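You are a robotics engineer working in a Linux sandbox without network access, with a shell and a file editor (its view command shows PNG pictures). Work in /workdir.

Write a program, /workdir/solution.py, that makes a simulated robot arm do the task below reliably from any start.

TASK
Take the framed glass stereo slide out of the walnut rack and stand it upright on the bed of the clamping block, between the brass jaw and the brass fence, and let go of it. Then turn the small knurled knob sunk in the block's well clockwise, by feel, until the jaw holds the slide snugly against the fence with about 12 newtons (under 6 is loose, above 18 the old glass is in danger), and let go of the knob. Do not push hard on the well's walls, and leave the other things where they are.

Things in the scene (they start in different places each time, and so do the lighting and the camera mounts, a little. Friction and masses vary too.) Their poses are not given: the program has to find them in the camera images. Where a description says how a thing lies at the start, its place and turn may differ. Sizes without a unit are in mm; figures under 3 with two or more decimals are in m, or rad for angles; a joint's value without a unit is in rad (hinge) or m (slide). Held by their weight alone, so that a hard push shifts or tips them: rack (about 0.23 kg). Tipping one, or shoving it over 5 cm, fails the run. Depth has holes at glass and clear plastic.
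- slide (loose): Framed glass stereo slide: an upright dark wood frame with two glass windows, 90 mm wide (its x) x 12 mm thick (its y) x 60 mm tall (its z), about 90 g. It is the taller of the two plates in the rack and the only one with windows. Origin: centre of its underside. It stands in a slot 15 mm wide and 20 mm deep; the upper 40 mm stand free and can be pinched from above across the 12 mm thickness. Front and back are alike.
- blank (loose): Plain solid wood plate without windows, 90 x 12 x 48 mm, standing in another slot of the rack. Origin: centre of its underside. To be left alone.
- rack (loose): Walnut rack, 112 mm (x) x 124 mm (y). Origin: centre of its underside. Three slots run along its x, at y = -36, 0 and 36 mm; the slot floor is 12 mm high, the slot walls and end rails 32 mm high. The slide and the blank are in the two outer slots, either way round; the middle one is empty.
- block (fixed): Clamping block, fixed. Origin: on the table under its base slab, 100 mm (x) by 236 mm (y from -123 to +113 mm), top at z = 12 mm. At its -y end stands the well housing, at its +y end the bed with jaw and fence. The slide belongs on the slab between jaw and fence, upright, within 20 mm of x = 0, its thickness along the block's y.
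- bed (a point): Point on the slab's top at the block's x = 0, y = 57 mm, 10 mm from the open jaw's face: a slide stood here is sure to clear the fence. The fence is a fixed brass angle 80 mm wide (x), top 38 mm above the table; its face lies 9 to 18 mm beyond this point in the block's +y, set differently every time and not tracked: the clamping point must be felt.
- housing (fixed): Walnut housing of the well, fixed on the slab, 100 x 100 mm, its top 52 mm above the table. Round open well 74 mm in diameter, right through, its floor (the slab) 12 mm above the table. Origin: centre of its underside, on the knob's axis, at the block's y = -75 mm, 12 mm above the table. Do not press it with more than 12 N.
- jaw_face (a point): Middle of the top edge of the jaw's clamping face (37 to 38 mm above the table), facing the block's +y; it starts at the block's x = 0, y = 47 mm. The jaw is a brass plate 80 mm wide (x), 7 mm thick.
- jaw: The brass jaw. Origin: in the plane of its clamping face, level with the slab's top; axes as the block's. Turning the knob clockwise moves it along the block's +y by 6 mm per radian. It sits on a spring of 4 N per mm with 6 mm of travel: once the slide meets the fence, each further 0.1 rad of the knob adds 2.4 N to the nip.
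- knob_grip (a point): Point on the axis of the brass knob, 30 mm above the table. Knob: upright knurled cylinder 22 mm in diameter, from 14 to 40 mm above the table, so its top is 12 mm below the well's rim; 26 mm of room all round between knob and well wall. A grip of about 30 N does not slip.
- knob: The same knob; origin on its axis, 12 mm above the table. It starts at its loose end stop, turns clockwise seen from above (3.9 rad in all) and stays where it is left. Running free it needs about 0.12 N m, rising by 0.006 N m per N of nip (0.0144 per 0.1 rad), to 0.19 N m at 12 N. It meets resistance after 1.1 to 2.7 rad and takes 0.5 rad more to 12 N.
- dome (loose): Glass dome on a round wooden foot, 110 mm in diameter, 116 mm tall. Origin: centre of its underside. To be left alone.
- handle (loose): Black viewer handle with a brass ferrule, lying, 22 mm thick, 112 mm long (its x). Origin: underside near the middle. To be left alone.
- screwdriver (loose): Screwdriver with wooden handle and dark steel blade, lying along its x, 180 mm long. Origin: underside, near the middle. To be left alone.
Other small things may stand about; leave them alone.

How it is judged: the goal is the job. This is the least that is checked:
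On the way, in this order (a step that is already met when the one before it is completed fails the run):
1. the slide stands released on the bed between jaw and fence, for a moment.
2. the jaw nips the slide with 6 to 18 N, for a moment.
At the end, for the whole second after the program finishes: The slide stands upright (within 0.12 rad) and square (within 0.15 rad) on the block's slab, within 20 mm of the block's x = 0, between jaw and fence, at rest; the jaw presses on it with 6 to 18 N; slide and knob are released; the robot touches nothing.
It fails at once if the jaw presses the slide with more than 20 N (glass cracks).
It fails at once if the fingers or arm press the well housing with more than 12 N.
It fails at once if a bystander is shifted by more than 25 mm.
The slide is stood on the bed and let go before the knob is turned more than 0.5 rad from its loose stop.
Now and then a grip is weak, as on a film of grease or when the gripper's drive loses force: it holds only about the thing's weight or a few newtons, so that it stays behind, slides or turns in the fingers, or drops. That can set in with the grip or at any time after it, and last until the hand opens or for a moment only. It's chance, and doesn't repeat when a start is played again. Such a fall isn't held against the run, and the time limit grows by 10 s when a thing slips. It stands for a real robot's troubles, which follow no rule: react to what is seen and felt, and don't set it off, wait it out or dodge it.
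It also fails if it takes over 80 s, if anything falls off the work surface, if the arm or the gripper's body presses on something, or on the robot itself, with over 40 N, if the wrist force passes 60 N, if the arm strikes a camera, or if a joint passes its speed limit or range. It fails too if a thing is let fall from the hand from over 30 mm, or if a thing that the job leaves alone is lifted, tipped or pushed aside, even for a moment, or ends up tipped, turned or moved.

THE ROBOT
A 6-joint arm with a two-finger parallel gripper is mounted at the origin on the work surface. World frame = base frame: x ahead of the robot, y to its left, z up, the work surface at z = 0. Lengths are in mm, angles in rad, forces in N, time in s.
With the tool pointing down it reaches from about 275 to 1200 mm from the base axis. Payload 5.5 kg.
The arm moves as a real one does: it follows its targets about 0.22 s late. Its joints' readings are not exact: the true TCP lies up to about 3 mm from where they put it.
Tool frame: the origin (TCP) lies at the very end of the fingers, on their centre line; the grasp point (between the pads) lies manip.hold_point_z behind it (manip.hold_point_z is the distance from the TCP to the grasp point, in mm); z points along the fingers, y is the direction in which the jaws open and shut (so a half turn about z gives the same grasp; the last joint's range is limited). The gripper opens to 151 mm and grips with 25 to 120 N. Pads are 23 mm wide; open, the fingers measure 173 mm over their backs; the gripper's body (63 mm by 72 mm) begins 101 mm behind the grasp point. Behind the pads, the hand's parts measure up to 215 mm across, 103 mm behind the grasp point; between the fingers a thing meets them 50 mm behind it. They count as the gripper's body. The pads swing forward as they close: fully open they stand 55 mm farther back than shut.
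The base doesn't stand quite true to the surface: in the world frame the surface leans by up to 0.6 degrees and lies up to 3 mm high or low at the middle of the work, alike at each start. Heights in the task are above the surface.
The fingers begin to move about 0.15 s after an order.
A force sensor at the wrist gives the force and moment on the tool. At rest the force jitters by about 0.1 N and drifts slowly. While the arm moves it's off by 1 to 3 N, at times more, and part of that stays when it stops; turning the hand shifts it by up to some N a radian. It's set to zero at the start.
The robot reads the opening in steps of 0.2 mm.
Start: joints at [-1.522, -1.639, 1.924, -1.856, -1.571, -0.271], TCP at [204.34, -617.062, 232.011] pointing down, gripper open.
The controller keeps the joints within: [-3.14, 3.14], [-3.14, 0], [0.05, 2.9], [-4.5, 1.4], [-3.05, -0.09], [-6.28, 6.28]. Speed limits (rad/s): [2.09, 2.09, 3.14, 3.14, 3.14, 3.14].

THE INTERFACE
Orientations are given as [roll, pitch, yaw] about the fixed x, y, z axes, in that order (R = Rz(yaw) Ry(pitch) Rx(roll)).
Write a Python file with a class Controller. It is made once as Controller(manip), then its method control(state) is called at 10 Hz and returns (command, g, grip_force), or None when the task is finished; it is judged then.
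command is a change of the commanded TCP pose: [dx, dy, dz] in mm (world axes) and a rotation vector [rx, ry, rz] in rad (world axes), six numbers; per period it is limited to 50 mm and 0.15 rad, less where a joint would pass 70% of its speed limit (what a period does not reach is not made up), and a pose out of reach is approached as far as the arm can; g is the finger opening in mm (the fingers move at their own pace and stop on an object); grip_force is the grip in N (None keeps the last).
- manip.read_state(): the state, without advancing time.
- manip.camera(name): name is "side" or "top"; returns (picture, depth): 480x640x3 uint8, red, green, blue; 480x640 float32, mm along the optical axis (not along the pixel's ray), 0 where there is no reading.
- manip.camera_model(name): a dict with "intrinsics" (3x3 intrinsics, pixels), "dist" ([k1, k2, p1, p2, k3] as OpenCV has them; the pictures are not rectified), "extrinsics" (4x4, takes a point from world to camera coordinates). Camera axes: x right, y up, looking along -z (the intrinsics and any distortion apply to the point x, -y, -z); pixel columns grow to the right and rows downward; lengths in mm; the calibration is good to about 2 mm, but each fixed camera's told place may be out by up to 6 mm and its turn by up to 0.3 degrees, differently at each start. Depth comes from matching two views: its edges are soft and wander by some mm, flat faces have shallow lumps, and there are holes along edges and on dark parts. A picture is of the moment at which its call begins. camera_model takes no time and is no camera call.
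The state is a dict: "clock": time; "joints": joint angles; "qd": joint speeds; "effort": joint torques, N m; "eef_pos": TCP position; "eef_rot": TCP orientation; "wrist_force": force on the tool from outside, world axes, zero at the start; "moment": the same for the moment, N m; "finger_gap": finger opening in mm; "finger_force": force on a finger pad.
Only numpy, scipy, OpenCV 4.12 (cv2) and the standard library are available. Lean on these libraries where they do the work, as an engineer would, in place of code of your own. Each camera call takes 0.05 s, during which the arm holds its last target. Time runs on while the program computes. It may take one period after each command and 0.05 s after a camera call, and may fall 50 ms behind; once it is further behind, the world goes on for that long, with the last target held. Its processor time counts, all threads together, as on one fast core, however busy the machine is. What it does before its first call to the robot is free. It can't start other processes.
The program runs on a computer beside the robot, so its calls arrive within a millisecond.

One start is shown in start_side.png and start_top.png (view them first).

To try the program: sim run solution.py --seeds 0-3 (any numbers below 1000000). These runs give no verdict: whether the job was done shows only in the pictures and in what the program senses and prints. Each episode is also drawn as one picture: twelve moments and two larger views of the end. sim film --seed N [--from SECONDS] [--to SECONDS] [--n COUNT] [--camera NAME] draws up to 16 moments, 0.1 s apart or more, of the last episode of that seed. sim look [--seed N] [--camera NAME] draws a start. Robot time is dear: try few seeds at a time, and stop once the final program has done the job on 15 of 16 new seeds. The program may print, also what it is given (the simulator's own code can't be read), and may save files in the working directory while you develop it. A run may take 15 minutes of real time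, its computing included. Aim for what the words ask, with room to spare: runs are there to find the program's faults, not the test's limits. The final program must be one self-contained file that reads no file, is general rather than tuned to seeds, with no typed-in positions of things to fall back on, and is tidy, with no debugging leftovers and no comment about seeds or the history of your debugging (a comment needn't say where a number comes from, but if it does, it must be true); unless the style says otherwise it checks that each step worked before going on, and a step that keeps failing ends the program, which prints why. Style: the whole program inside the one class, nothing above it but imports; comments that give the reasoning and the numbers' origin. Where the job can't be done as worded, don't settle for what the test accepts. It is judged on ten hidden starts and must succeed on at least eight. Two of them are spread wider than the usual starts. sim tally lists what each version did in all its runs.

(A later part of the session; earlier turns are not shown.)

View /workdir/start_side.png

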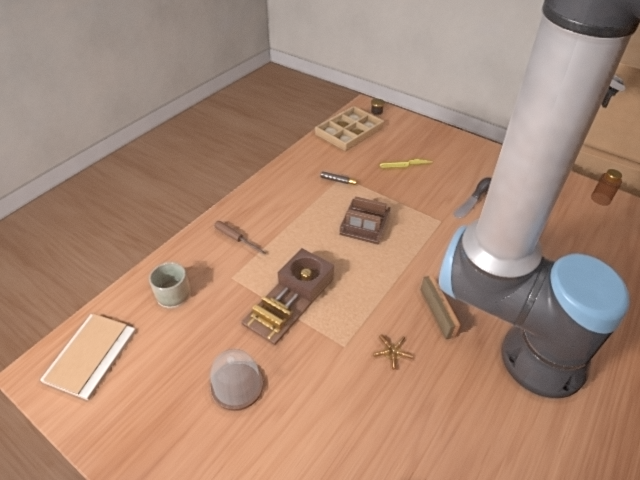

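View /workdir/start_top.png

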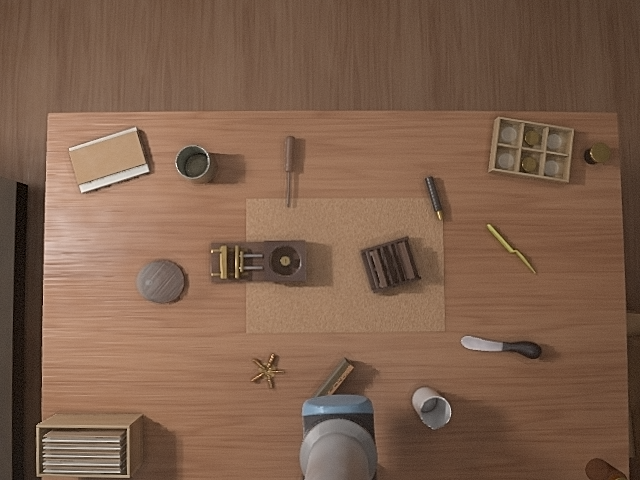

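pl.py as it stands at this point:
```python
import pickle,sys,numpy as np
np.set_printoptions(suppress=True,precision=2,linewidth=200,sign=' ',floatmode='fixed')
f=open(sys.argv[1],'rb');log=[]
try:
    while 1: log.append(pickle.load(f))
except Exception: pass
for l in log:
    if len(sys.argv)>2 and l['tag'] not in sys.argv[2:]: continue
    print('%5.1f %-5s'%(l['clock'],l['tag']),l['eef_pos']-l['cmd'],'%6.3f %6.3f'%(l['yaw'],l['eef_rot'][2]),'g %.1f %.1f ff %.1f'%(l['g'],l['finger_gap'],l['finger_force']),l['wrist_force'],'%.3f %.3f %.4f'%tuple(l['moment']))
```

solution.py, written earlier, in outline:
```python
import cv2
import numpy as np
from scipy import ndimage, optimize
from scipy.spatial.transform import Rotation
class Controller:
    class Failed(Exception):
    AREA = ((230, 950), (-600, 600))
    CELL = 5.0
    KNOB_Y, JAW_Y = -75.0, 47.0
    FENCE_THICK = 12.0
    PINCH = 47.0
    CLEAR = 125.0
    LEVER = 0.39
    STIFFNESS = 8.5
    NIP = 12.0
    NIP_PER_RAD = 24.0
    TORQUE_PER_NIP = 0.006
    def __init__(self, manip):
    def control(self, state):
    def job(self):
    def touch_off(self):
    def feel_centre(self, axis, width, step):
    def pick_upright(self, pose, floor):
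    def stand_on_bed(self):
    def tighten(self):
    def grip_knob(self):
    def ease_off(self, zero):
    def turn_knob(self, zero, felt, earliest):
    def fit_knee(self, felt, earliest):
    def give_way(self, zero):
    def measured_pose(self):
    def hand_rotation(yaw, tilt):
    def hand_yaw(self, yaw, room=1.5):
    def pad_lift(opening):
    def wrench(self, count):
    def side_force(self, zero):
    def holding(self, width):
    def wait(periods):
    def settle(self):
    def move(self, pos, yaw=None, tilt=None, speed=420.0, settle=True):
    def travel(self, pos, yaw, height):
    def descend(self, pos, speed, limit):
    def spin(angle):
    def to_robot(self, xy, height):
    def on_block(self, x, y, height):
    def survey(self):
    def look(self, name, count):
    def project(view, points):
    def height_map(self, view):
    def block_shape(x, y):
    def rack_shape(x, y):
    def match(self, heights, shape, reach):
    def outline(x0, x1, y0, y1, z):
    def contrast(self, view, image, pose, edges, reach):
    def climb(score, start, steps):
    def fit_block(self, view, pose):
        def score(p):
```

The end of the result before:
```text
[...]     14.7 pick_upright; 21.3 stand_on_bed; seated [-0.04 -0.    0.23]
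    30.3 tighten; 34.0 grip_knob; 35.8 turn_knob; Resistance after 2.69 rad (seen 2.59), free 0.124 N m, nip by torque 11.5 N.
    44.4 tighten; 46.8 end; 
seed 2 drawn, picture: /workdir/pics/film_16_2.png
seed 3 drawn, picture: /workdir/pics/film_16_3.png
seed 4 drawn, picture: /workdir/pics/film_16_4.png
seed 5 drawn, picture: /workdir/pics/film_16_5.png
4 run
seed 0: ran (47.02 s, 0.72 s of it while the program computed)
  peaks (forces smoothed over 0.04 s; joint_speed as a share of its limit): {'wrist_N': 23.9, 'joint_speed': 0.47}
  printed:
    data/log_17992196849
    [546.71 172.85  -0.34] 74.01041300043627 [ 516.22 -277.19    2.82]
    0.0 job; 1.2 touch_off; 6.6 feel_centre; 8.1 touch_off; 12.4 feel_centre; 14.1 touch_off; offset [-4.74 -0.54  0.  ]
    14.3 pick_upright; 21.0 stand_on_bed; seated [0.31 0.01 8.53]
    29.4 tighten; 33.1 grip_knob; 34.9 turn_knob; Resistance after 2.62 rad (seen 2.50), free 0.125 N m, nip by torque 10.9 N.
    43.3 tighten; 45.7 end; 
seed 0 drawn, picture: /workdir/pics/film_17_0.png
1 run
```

```bash
cd /workdir; sed -i "s/'data\/log_%d'%(time.time()\*10)/'data\/log_'+__import__('os').urandom(3).hex()/" wrap.txt; python3 pl.py data/log_17992196849.pkl pick_upright stand_on_bed | tail -n +42| cut -c1-140; sim tally; sim film --seed 0 --from 19 --to 30 --n 12
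```

```bash
cd /workdir; cat > v5.py <<'E'
import pickle,numpy as np,cv2,sys
from solution import Controller
class M:
    def __init__(s,d): s.d=d;s.i=0
    def camera(s,n): s.i+=1;return s.d[n][s.i%len(s.d[n])]
    def camera_model(s,n): return s.d[n+'_model']
def load(f):
    d=pickle.load(open(f,'rb'));c=Controller(M(d))
    for k in('block','fence','rack','offset','middle','lean','state'):
        if k in d:setattr(c,k,d[k])
    return c,d
if __name__=='__main__':
    rows=[]
    for tag in('lift','knob'):
        c,d=load(sys.argv[1]+'_'+tag+'.snap');v=c.look('side',2)
        p=d['state']['eef_pos'] if tag=='lift' else c.on_block(0,57,40)
        u=c.project(v,[p])[0].astype(int);sl=np.s_[u[1]-50:u[1]+50,u[0]-50:u[0]+50]
        dep=d['side'][0][1][sl];m=np.median(dep[dep>0]);col=cv2.applyColorMap(np.clip((dep-m)*.8+170,0,255).astype(np.uint8),cv2.COLORMAP_TURBO);col[dep==0]=0
        rows.append(np.hstack([cv2.resize(v['picture'][sl][...,::-1].astype(np.uint8),(700,700),interpolation=cv2.INTER_CUBIC),cv2.resize(col,(700,700),interpolation=0)]))
    cv2.imwrite('o1.png',np.vstack(rows))
E
python3 v5.py data/log_17992196849
```

View /workdir/o1.png

```text
 18.4 pick_upright [-0.04  0.02  3.38] -0.322 -0.322 g 36.0 35.9 ff 0.0 [-0.91 -0.05 -0.02] 0.013 0.038 0.0044
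 18.5 pick_upright [-0.05  0.04  1.50] -0.322 -0.322 g 36.0 35.9 ff 0.0 [-0.73 -0.13 -0.04] 0.001 0.031 0.0079
 18.6 pick_upright [-0.03  0.02  0.63] -0.322 -0.322 g 36.0 35.9 ff 0.0 [-0.70  0.02  0.05] 0.008 0.047 0.0072
 18.7 pick_upright [-0.01  0.02  0.26] -0.322 -0.322 g 36.0 35.9 ff 0.0 [-0.67 -0.03  0.06] 0.000 0.028 0.0233
 18.8 pick_upright [-0.00  0.00  0.12] -0.322 -0.322 g 36.0 35.9 ff 0.0 [-0.73  0.12  0.05] 0.005 0.046 0.0168
 18.9 pick_upright [-0.00 -0.01  0.05] -0.322 -0.322 g 26.0 35.9 ff 0.0 [-0.64 -0.04 -0.07] 0.004 0.029 0.0086
 19.0 pick_upright [ 0.01  0.00  0.03] -0.322 -0.322 g 20.0 35.9 ff 0.0 [-0.62 -0.17  0.04] 0.009 0.035 0.0041
 19.1 pick_upright [-0.00  0.00  0.01] -0.322 -0.322 g 16.0 29.6 ff 0.0 [-0.56 -0.09 -0.02] -0.000 0.029 0.0040
 19.2 pick_upright [ 0.00 -0.01  0.01] -0.322 -0.322 g 13.0 20.7 ff 0.0 [-0.58 -0.03 -0.04] 0.009 0.044 0.0069
 19.3 pick_upright [ 0.00 -0.01  0.01] -0.322 -0.322 g 10.0 16.3 ff 0.0 [-0.60 -0.09 -0.05] -0.005 0.034 0.0137
 19.4 pick_upright [ 0.00  0.00 -0.00] -0.322 -0.322 g 0.0 13.1 ff 0.0 [-0.60 -0.16  0.09] 0.000 0.032 0.0046
 19.5 pick_upright [ 0.16 -0.20  0.23] -0.322 -0.322 g 0.0 10.8 ff 22.4 [-1.21  0.01  3.58] 0.089 0.257 0.0086
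 19.6 pick_upright [ 0.27 -0.34  0.39] -0.322 -0.322 g 0.0 9.6 ff 40.4 [-1.19  0.24  4.58] 0.160 0.321 0.0155
 19.7 pick_upright [ 0.29 -0.34  0.40] -0.322 -0.322 g 0.0 9.6 ff 40.5 [-1.33  0.26  5.57] 0.105 0.322 -0.0104
 19.8 pick_upright [ 0.28 -0.33 -1.27] -0.322 -0.322 g 0.0 9.6 ff 40.5 [-1.29  0.21  5.49] 0.100 0.318 0.0114
 19.9 pick_upright [ 0.27 -0.31 -4.57] -0.322 -0.322 g 0.0 9.6 ff 40.1 [ 0.02 -0.40  2.42] -0.110 -0.171 0.0284
 20.0 pick_upright [-0.05  0.05 -9.29] -0.322 -0.322 g 0.0 9.6 ff 39.8 [-0.71  0.16 -1.61] 0.034 0.055 -0.0014
 20.1 pick_upright [ -0.12   0.13 -12.60] -0.322 -0.322 g 0.0 9.6 ff 39.9 [-0.53 -0.15 -1.42] 0.020 0.033 0.0188
 20.2 pick_upright [ -0.11   0.11 -14.42] -0.322 -0.322 g 0.0 9.6 ff 39.9 [-1.01 -0.27 -1.23] -0.002 0.034 -0.0096
 20.3 pick_upright [ -0.10   0.09 -13.60] -0.322 -0.322 g 0.0 9.6 ff 39.9 [-0.35 -0.02 -1.33] 0.001 0.030 0.0080
 20.4 pick_upright [ -0.05   0.06 -10.67] -0.322 -0.322 g 0.0 9.6 ff 39.9 [-0.43  0.03 -1.14] -0.003 0.027 0.0092
 20.5 pick_upright [ -0.01   0.02 -12.52] -0.322 -0.322 g 0.0 9.6 ff 39.9 [-0.94 -0.22 -0.87] -0.004 0.033 -0.0014
 20.6 pick_upright [ -0.03   0.03 -21.31] -0.322 -0.322 g 0.0 9.6 ff 39.9 [-0.31 -0.10 -1.61] 0.014 0.032 0.0070
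 20.7 pick_upright [ -0.14   0.13 -35.41] -0.322 -0.322 g 0.0 9.6 ff 39.9 [-0.71 -0.28 -2.36] 0.022 0.036 0.0071
 20.8 pick_upright [ -0.17   0.17 -40.21] -0.322 -0.322 g 0.0 9.6 ff 39.9 [-0.98 -0.28 -2.48] 0.000 0.049 -0.0042
 20.9 pick_upright [ -0.06   0.05 -34.56] -0.322 -0.322 g 0.0 9.6 ff 39.9 [-1.05 -0.54 -2.09] 0.001 0.049 0.0201
 21.0 stand_on_bed [  0.17  -0.18 -21.55] -0.322 -0.322 g 0.0 9.6 ff 39.9 [-0.76 -0.04 -0.67] 0.007 0.025 0.0144
 21.1 stand_on_bed [  0.26  -0.25 -11.10] -0.322 -0.322 g 0.0 9.6 ff 39.9 [-0.03  0.14 -0.32] 0.007 0.037 0.0004
 21.2 stand_on_bed [ 0.21 -0.20 -4.99] -0.322 -0.322 g 0.0 9.6 ff 39.9 [-0.01 -0.38 -0.20] 0.005 0.020 0.0075
 21.3 stand_on_bed [ 0.09 -0.08 -2.18] -0.322 -0.322 g 0.0 9.6 ff 39.9 [-0.85  0.26 -1.12] 0.009 0.055 0.0202
 21.4 stand_on_bed [ 0.01 -0.01 -0.97] -0.322 -0.322 g 0.0 9.6 ff 39.9 [-0.59  0.19 -0.86] 0.011 0.035 -0.0017
 21.5 stand_on_bed [-0.01  0.01 -0.44] -0.322 -0.322 g 0.0 9.6 ff 39.9 [-0.65 -0.01 -1.13] 0.013 0.034 0.0174
 21.6 stand_on_bed [-0.83 -7.75 -0.24] -0.322 -0.322 g 0.0 9.6 ff 39.9 [-0.55  0.06 -1.35] 0.012 0.035 -0.0024
 21.9 stand_on_bed [ -2.35 -23.03  -0.09] -0.323 -0.322 g 0.0 9.6 ff 39.9 [-0.66 -0.54 -0.92] -0.120 0.052 -0.0049
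 22.0 stand_on_bed [ -4.38 -43.37  -0.10] -0.324 -0.322 g 0.0 9.6 ff 39.9 [-0.66 -1.08 -1.29] -0.212 0.058 0.0118
 22.1 stand_on_bed [ -6.55 -66.10  -0.08] -0.325 -0.323 g 0.0 9.6 ff 39.9 [-0.43 -1.86 -1.16] -0.250 0.069 0.0001
 22.2 stand_on_bed [ -8.72 -89.87  -0.05] -0.327 -0.323 g 0.0 9.6 ff 39.9 [-0.74 -1.92 -1.12] -0.273 0.070 0.0120
 22.3 stand_on_bed [  -9.94 -106.30   -0.01] -0.328 -0.324 g 0.0 9.6 ff 39.9 [-0.39 -0.74 -0.53] -0.289 0.076 0.0125
 22.4 stand_on_bed [ -10.28 -115.38    0.02] -0.330 -0.326 g 0.0 9.6 ff 39.9 [-1.48 -0.94 -1.55] -0.173 0.057 0.0086
 22.5 stand_on_bed [ -10.20 -119.61    0.03] -0.332 -0.327 g 0.0 9.6 ff 39.9 [-0.78  0.56 -0.66] -0.065 0.052 0.0004
 22.6 stand_on_bed [ -10.03 -121.48    0.02] -0.333 -0.328 g 0.0 9.6 ff 39.9 [-2.50 -0.82 -0.32] -0.020 0.046 0.0138
 22.7 stand_on_bed [  -9.89 -122.37    0.00] -0.335 -0.330 g 0.0 9.6 ff 39.9 [-0.77 -0.40 -0.76] -0.001 0.035 -0.0032
 22.8 stand_on_bed [  -9.85 -122.81   -0.04] -0.336 -0.331 g 0.0 9.6 ff 39.9 [ 0.03  0.51 -1.54] -0.004 0.066 -0.0053
 22.9 stand_on_bed [  -9.82 -123.12   -0.03] -0.338 -0.333 g 0.0 9.6 ff 39.9 [-1.04  0.42  0.11] -0.007 0.059 -0.0087
 23.0 stand_on_bed [  -9.81 -123.38   -0.03] -0.340 -0.335 g 0.0 9.6 ff 39.9 [-2.00  1.00 -1.19] 0.005 0.046 -0.0088
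 23.1 stand_on_bed [  -9.04 -115.80    0.05] -0.341 -0.336 g 0.0 9.6 ff 39.9 [-1.27  0.66 -0.88] 0.012 0.063 0.0100
 23.2 stand_on_bed [  -7.55 -100.66    0.14] -0.342 -0.338 g 0.0 9.6 ff 39.9 [-0.77  0.43 -0.94] 0.099 0.029 0.0128
 23.3 stand_on_bed [ -5.81 -80.42   0.18] -0.343 -0.339 g 0.0 9.6 ff 39.9 [-0.60  0.99 -1.37] 0.205 0.020 0.0021
 23.4 stand_on_bed [ -4.03 -57.59   0.17] -0.343 -0.340 g 0.0 9.6 ff 39.9 [-0.46  1.70 -0.83] 0.275 0.010 0.0074
 23.5 stand_on_bed [ -2.20 -33.61   0.10] -0.343 -0.341 g 0.0 9.6 ff 39.9 [-0.62  2.53 -1.46] 0.289 0.026 -0.0105
 23.6 stand_on_bed [ -1.05 -16.94   0.07] -0.343 -0.342 g 0.0 9.6 ff 39.9 [-0.21  1.51 -1.08] 0.291 0.040 0.0083
 23.7 stand_on_bed [-0.48 -7.64 -0.00] -0.343 -0.342 g 0.0 11.3 ff 10.0 [-0.82  0.88 -0.40] 0.167 0.013 -0.0020
 23.8 stand_on_bed [-0.28 -3.29 -0.07] -0.343 -0.343 g 0.0 8.6 ff 44.9 [-0.15  0.28 -1.15] 0.097 0.045 0.0084
 23.9 stand_on_bed [-0.18 -1.39 -0.09] -0.343 -0.343 g 0.0 8.6 ff 44.9 [-0.52 -0.09 -1.28] 0.048 0.052 0.0005
 24.0 stand_on_bed [-0.13 -0.59  4.60] -0.343 -0.343 g 0.0 8.6 ff 44.9 [-0.71  0.12 -1.34] 0.026 0.038 -0.0006
 24.1 stand_on_bed [-0.07 -0.25 13.86] -0.343 -0.343 g 0.0 8.6 ff 44.9 [-0.50  0.05 -0.83] 0.004 0.054 0.0075
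 24.2 stand_on_bed [ 0.06 -0.09 26.17] -0.343 -0.343 g 0.0 8.6 ff 44.9 [-0.32  0.04 -0.07] 0.004 0.035 0.0083
 24.3 stand_on_bed [ 0.18 -0.02 30.50] -0.343 -0.343 g 0.0 8.6 ff 44.9 [-0.88 -0.19  0.24] 0.014 0.050 -0.0029
 24.4 stand_on_bed [  0.23   0.01  26.34] -0.343 -0.343 g 0.0 8.6 ff 44.9 [-0.58 -0.23 -0.51] 0.004 0.036 0.0084
 24.5 stand_on_bed [ 0.06 -0.02 16.36] -0.343 -0.343 g 0.0 8.6 ff 44.9 [-0.88 -0.86 -1.11] 0.003 0.044 0.0043
 24.6 stand_on_bed [-0.13 -0.03  8.30] -0.343 -0.343 g 0.0 8.6 ff 44.9 [-0.27  0.10 -1.63] 0.003 0.031 0.0047
 24.7 stand_on_bed [-0.23 -0.04  3.63] -0.343 -0.343 g 0.0 8.6 ff 44.9 [-1.20 -0.24 -1.66] -0.007 0.059 0.0038
 24.8 stand_on_bed [-0.21 -0.03  1.47] -0.343 -0.343 g 0.0 8.6 ff 44.9 [-0.80 -0.04 -1.47] 0.017 0.037 0.0042
 24.9 stand_on_bed [-0.15 -0.02  0.57] -0.343 -0.343 g 0.0 8.6 ff 44.9 [-0.63 -0.03 -1.20] -0.001 0.042 -0.0005
 25.0 stand_on_bed [-0.12 -0.02  1.19] -0.343 -0.343 g 0.0 8.6 ff 44.9 [-0.65 -0.11 -1.03] -0.011 0.061 -0.0012
 25.1 stand_on_bed [-0.10 -0.01  1.99] -0.343 -0.343 g 0.0 8.6 ff 44.9 [-0.67 -0.23 -1.04] 0.001 0.060 -0.0039
 25.2 stand_on_bed [-0.08 -0.01  2.58] -0.343 -0.343 g 0.0 8.6 ff 44.9 [-0.54 -0.20 -0.85] 0.016 0.052 0.0162
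 25.3 stand_on_bed [-0.08 -0.01  2.86] -0.343 -0.343 g 0.0 8.6 ff 44.9 [-0.69 -0.14 -1.02] -0.001 0.044 0.0037
 25.4 stand_on_bed [-0.10 -0.02  2.97] -0.343 -0.343 g 0.0 8.6 ff 44.9 [-0.50  0.10 -1.05] 0.018 0.045 -0.0093
 25.5 stand_on_bed [-0.09 -0.02  3.03] -0.343 -0.343 g 0.0 8.6 ff 44.9 [-0.53 -0.18 -1.11] -0.001 0.056 0.0121
 25.6 stand_on_bed [-0.10 -0.01  3.05] -0.343 -0.343 g 0.0 8.6 ff 44.9 [-0.47 -0.21 -1.05] 0.004 0.053 0.0007
 25.7 stand_on_bed [-0.10 -0.02  3.05] -0.343 -0.343 g 0.0 8.6 ff 44.9 [-0.91  0.09 -0.90] 0.003 0.050 0.0086
 25.8 stand_on_bed [-0.10 -0.02  3.06] -0.343 -0.343 g 0.0 8.6 ff 44.9 [-0.80 -0.14 -0.95] 0.006 0.063 0.0050
 25.9 stand_on_bed [-0.10 -0.02  3.07] -0.343 -0.343 g 0.0 8.6 ff 44.9 [-0.60  0.01 -1.05] 0.006 0.043 -0.0002
 26.0 stand_on_bed [-0.10 -0.02  3.07] -0.343 -0.343 g 0.0 8.6 ff 44.9 [-0.72 -0.12 -0.76] 0.018 0.049 0.0098
 26.1 stand_on_bed [-0.11 -0.02  3.05] -0.343 -0.343 g 0.0 8.6 ff 44.9 [-0.51 -0.27 -0.86] 0.000 0.047 0.0011
 26.2 stand_on_bed [-0.09 -0.02  3.06] -0.343 -0.343 g 0.0 8.6 ff 44.9 [-0.83 -0.02 -1.25] -0.015 0.048 0.0054
 26.3 stand_on_bed [-0.10 -0.02  3.06] -0.343 -0.343 g 0.0 8.6 ff 44.9 [-0.67 -0.22 -1.19] 0.000 0.068 0.0104
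 26.4 stand_on_bed [-0.09 -0.01  3.08] -0.343 -0.343 g 0.0 8.6 ff 44.9 [-0.59 -0.29 -1.03] 0.009 0.065 0.0077
 26.5 stand_on_bed [-0.10 -0.02  3.06] -0.343 -0.343 g 0.0 8.6 ff 44.9 [-0.75  0.10 -1.00] -0.001 0.050 0.0056
 26.6 stand_on_bed [-0.10 -0.02  3.07] -0.343 -0.343 g 0.0 8.6 ff 44.9 [-0.86 -0.05 -1.02] -0.006 0.045 0.0017
 26.7 stand_on_bed [-0.09 -0.01  3.07] -0.343 -0.343 g 0.0 8.6 ff 44.9 [-0.72 -0.13 -1.11] 0.011 0.059 -0.0001
 26.8 stand_on_bed [-0.10 -0.01  3.07] -0.343 -0.343 g 0.0 8.6 ff 44.9 [-0.81 -0.23 -1.00] 0.001 0.043 0.0069
 26.9 stand_on_bed [-0.09 -0.02  3.06] -0.343 -0.343 g 0.0 8.6 ff 44.9 [-0.62  0.01 -1.19] 0.000 0.045 0.0121
 27.0 stand_on_bed [-0.09 -0.02  3.07] -0.343 -0.343 g 0.0 8.6 ff 44.9 [-0.56 -0.27 -0.86] 0.011 0.059 0.0155
 27.1 stand_on_bed [-0.10 -0.02  3.06] -0.343 -0.343 g 0.0 8.6 ff 44.9 [-0.36  0.08 -1.31] 0.009 0.060 -0.0012
 27.2 stand_on_bed [-0.10 -0.02  3.06] -0.343 -0.343 g 0.0 8.6 ff 44.9 [-0.62  0.00 -1.11] 0.005 0.036 0.0049
 27.3 stand_on_bed [-0.10 -0.01  3.06] -0.343 -0.343 g 0.0 8.6 ff 44.9 [-0.42  0.09 -1.25] -0.004 0.058 0.0096
 27.4 stand_on_bed [-0.11 -0.01  3.06] -0.343 -0.343 g 0.0 8.6 ff 44.9 [-0.60 -0.02 -0.93] 0.007 0.044 0.0018
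 27.5 stand_on_bed [-0.09 -0.01  3.07] -0.343 -0.343 g 0.0 8.6 ff 44.9 [-0.44  0.21 -0.83] 0.015 0.046 0.0185
 27.6 stand_on_bed [-0.10 -0.01  3.07] -0.343 -0.343 g 0.0 8.6 ff 44.9 [-0.65  0.13 -0.88] 0.008 0.058 -0.0011
 27.7 stand_on_bed [-0.10 -0.02  3.06] -0.343 -0.343 g 0.0 8.6 ff 44.9 [-0.65  0.08 -1.17] 0.003 0.049 0.0043
 27.8 stand_on_bed [ 0.00  0.00 -1.00] -0.343 -0.343 g 0.0 8.6 ff 45.9 [-2.70  0.32  6.03] 0.065 0.658 -0.0152
 27.9 stand_on_bed [ 0.36  0.07 -0.65] -0.343 -0.343 g 0.0 8.6 ff 46.7 [-4.23  0.60 11.12] 0.123 1.116 -0.0307
 28.0 stand_on_bed [ 0.48  0.01 -0.24] -0.343 -0.343 g 0.0 8.6 ff 45.4 [ 0.52 -0.24  2.46] -0.181 -0.593 0.0047
 28.1 stand_on_bed [ 0.31 -0.02  0.01] -0.343 -0.343 g 0.0 8.6 ff 45.3 [-0.13 -0.13  1.20] -0.088 -0.323 0.0017
 28.2 stand_on_bed [ 0.22 -0.02  0.07] -0.343 -0.343 g 11.0 8.6 ff 45.2 [-0.21 -0.03  0.81] -0.070 -0.294 0.0031
 28.3 stand_on_bed [ 0.19 -0.02  0.10] -0.343 -0.343 g 13.0 8.6 ff 45.2 [-0.18 -0.02  0.63] -0.054 -0.283 0.0113
 28.4 stand_on_bed [ 0.06 -0.01  0.03] -0.343 -0.343 g 16.0 10.9 ff 14.5 [-0.91  0.01 -0.76] -0.006 0.047 0.0139
 28.5 stand_on_bed [-0.03 -0.01 -0.03] -0.343 -0.343 g 22.0 12.9 ff 0.0 [-0.67 -0.18  0.04] -0.014 0.041 0.0135
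 28.6 stand_on_bed [-0.00 -0.00  0.00] -0.343 -0.343 g 32.0 15.9 ff 0.0 [-0.58 -0.03 -0.03] 0.005 0.038 0.0095
 28.7 stand_on_bed [-0.00 -0.01  0.00] -0.343 -0.343 g 32.0 21.3 ff 0.0 [-0.53 -0.04  0.08] 0.009 0.046 0.0084
 28.8 stand_on_bed [ 0.00 -0.01  0.00] -0.343 -0.343 g 32.0 28.4 ff 0.0 [-0.55 -0.09 -0.05] -0.003 0.047 0.0077
 28.9 stand_on_bed [ 0.02 -0.00 -4.20] -0.343 -0.343 g 32.0 32.1 ff 0.0 [-0.60 -0.14 -0.06] -0.003 0.040 -0.0008
 29.0 stand_on_bed [ -0.00  -0.00 -12.48] -0.343 -0.343 g 32.0 32.1 ff 0.0 [-0.42  0.05 -0.08] 0.013 0.037 0.0066
 29.1 stand_on_bed [ -0.07  -0.01 -23.48] -0.343 -0.343 g 32.0 32.1 ff 0.0 [-0.23 -0.05 -0.47] -0.009 0.044 0.0056
 29.2 stand_on_bed [ -0.09  -0.02 -27.38] -0.343 -0.343 g 32.0 32.1 ff 0.0 [-0.40 -0.63 -0.85] 0.011 0.058 -0.0025
 29.3 stand_on_bed [  0.01  -0.01 -23.70] -0.343 -0.343 g 32.0 32.1 ff 0.0 [-1.02 -0.35  0.37] -0.004 0.030 -0.0064
version 1, probe.py: 1 runs, on seeds 0; peak wrist force 0 N, highest fall 0 mm, largest shift of a thing to be left alone 0 mm
version 2, probe.py: 7 runs, on seeds 1-7; peak wrist force 0 N, highest fall 0 mm, largest shift of a thing to be left alone 0 mm
version 3, e1.py: 1 runs, on seeds 0; peak wrist force 62 N, highest fall 0 mm, largest shift of a thing to be left alone 0 mm
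version 4, e1.py: 1 runs, on seeds 0; peak wrist force 25 N, highest fall 0 mm, largest shift of a thing to be left alone 0 mm
version 5, dev.py: 2 runs, on seeds 0-1; peak wrist force 63 N, highest fall 0 mm, largest shift of a thing to be left alone 0 mm
version 6, dev.py: 5 runs, on seeds 0,2-5; peak wrist force 26 N, highest fall 0 mm, largest shift of a thing to be left alone 2 mm
The program as it stands hasn't run.
picture: /workdir/pics/part_0_0.png
```

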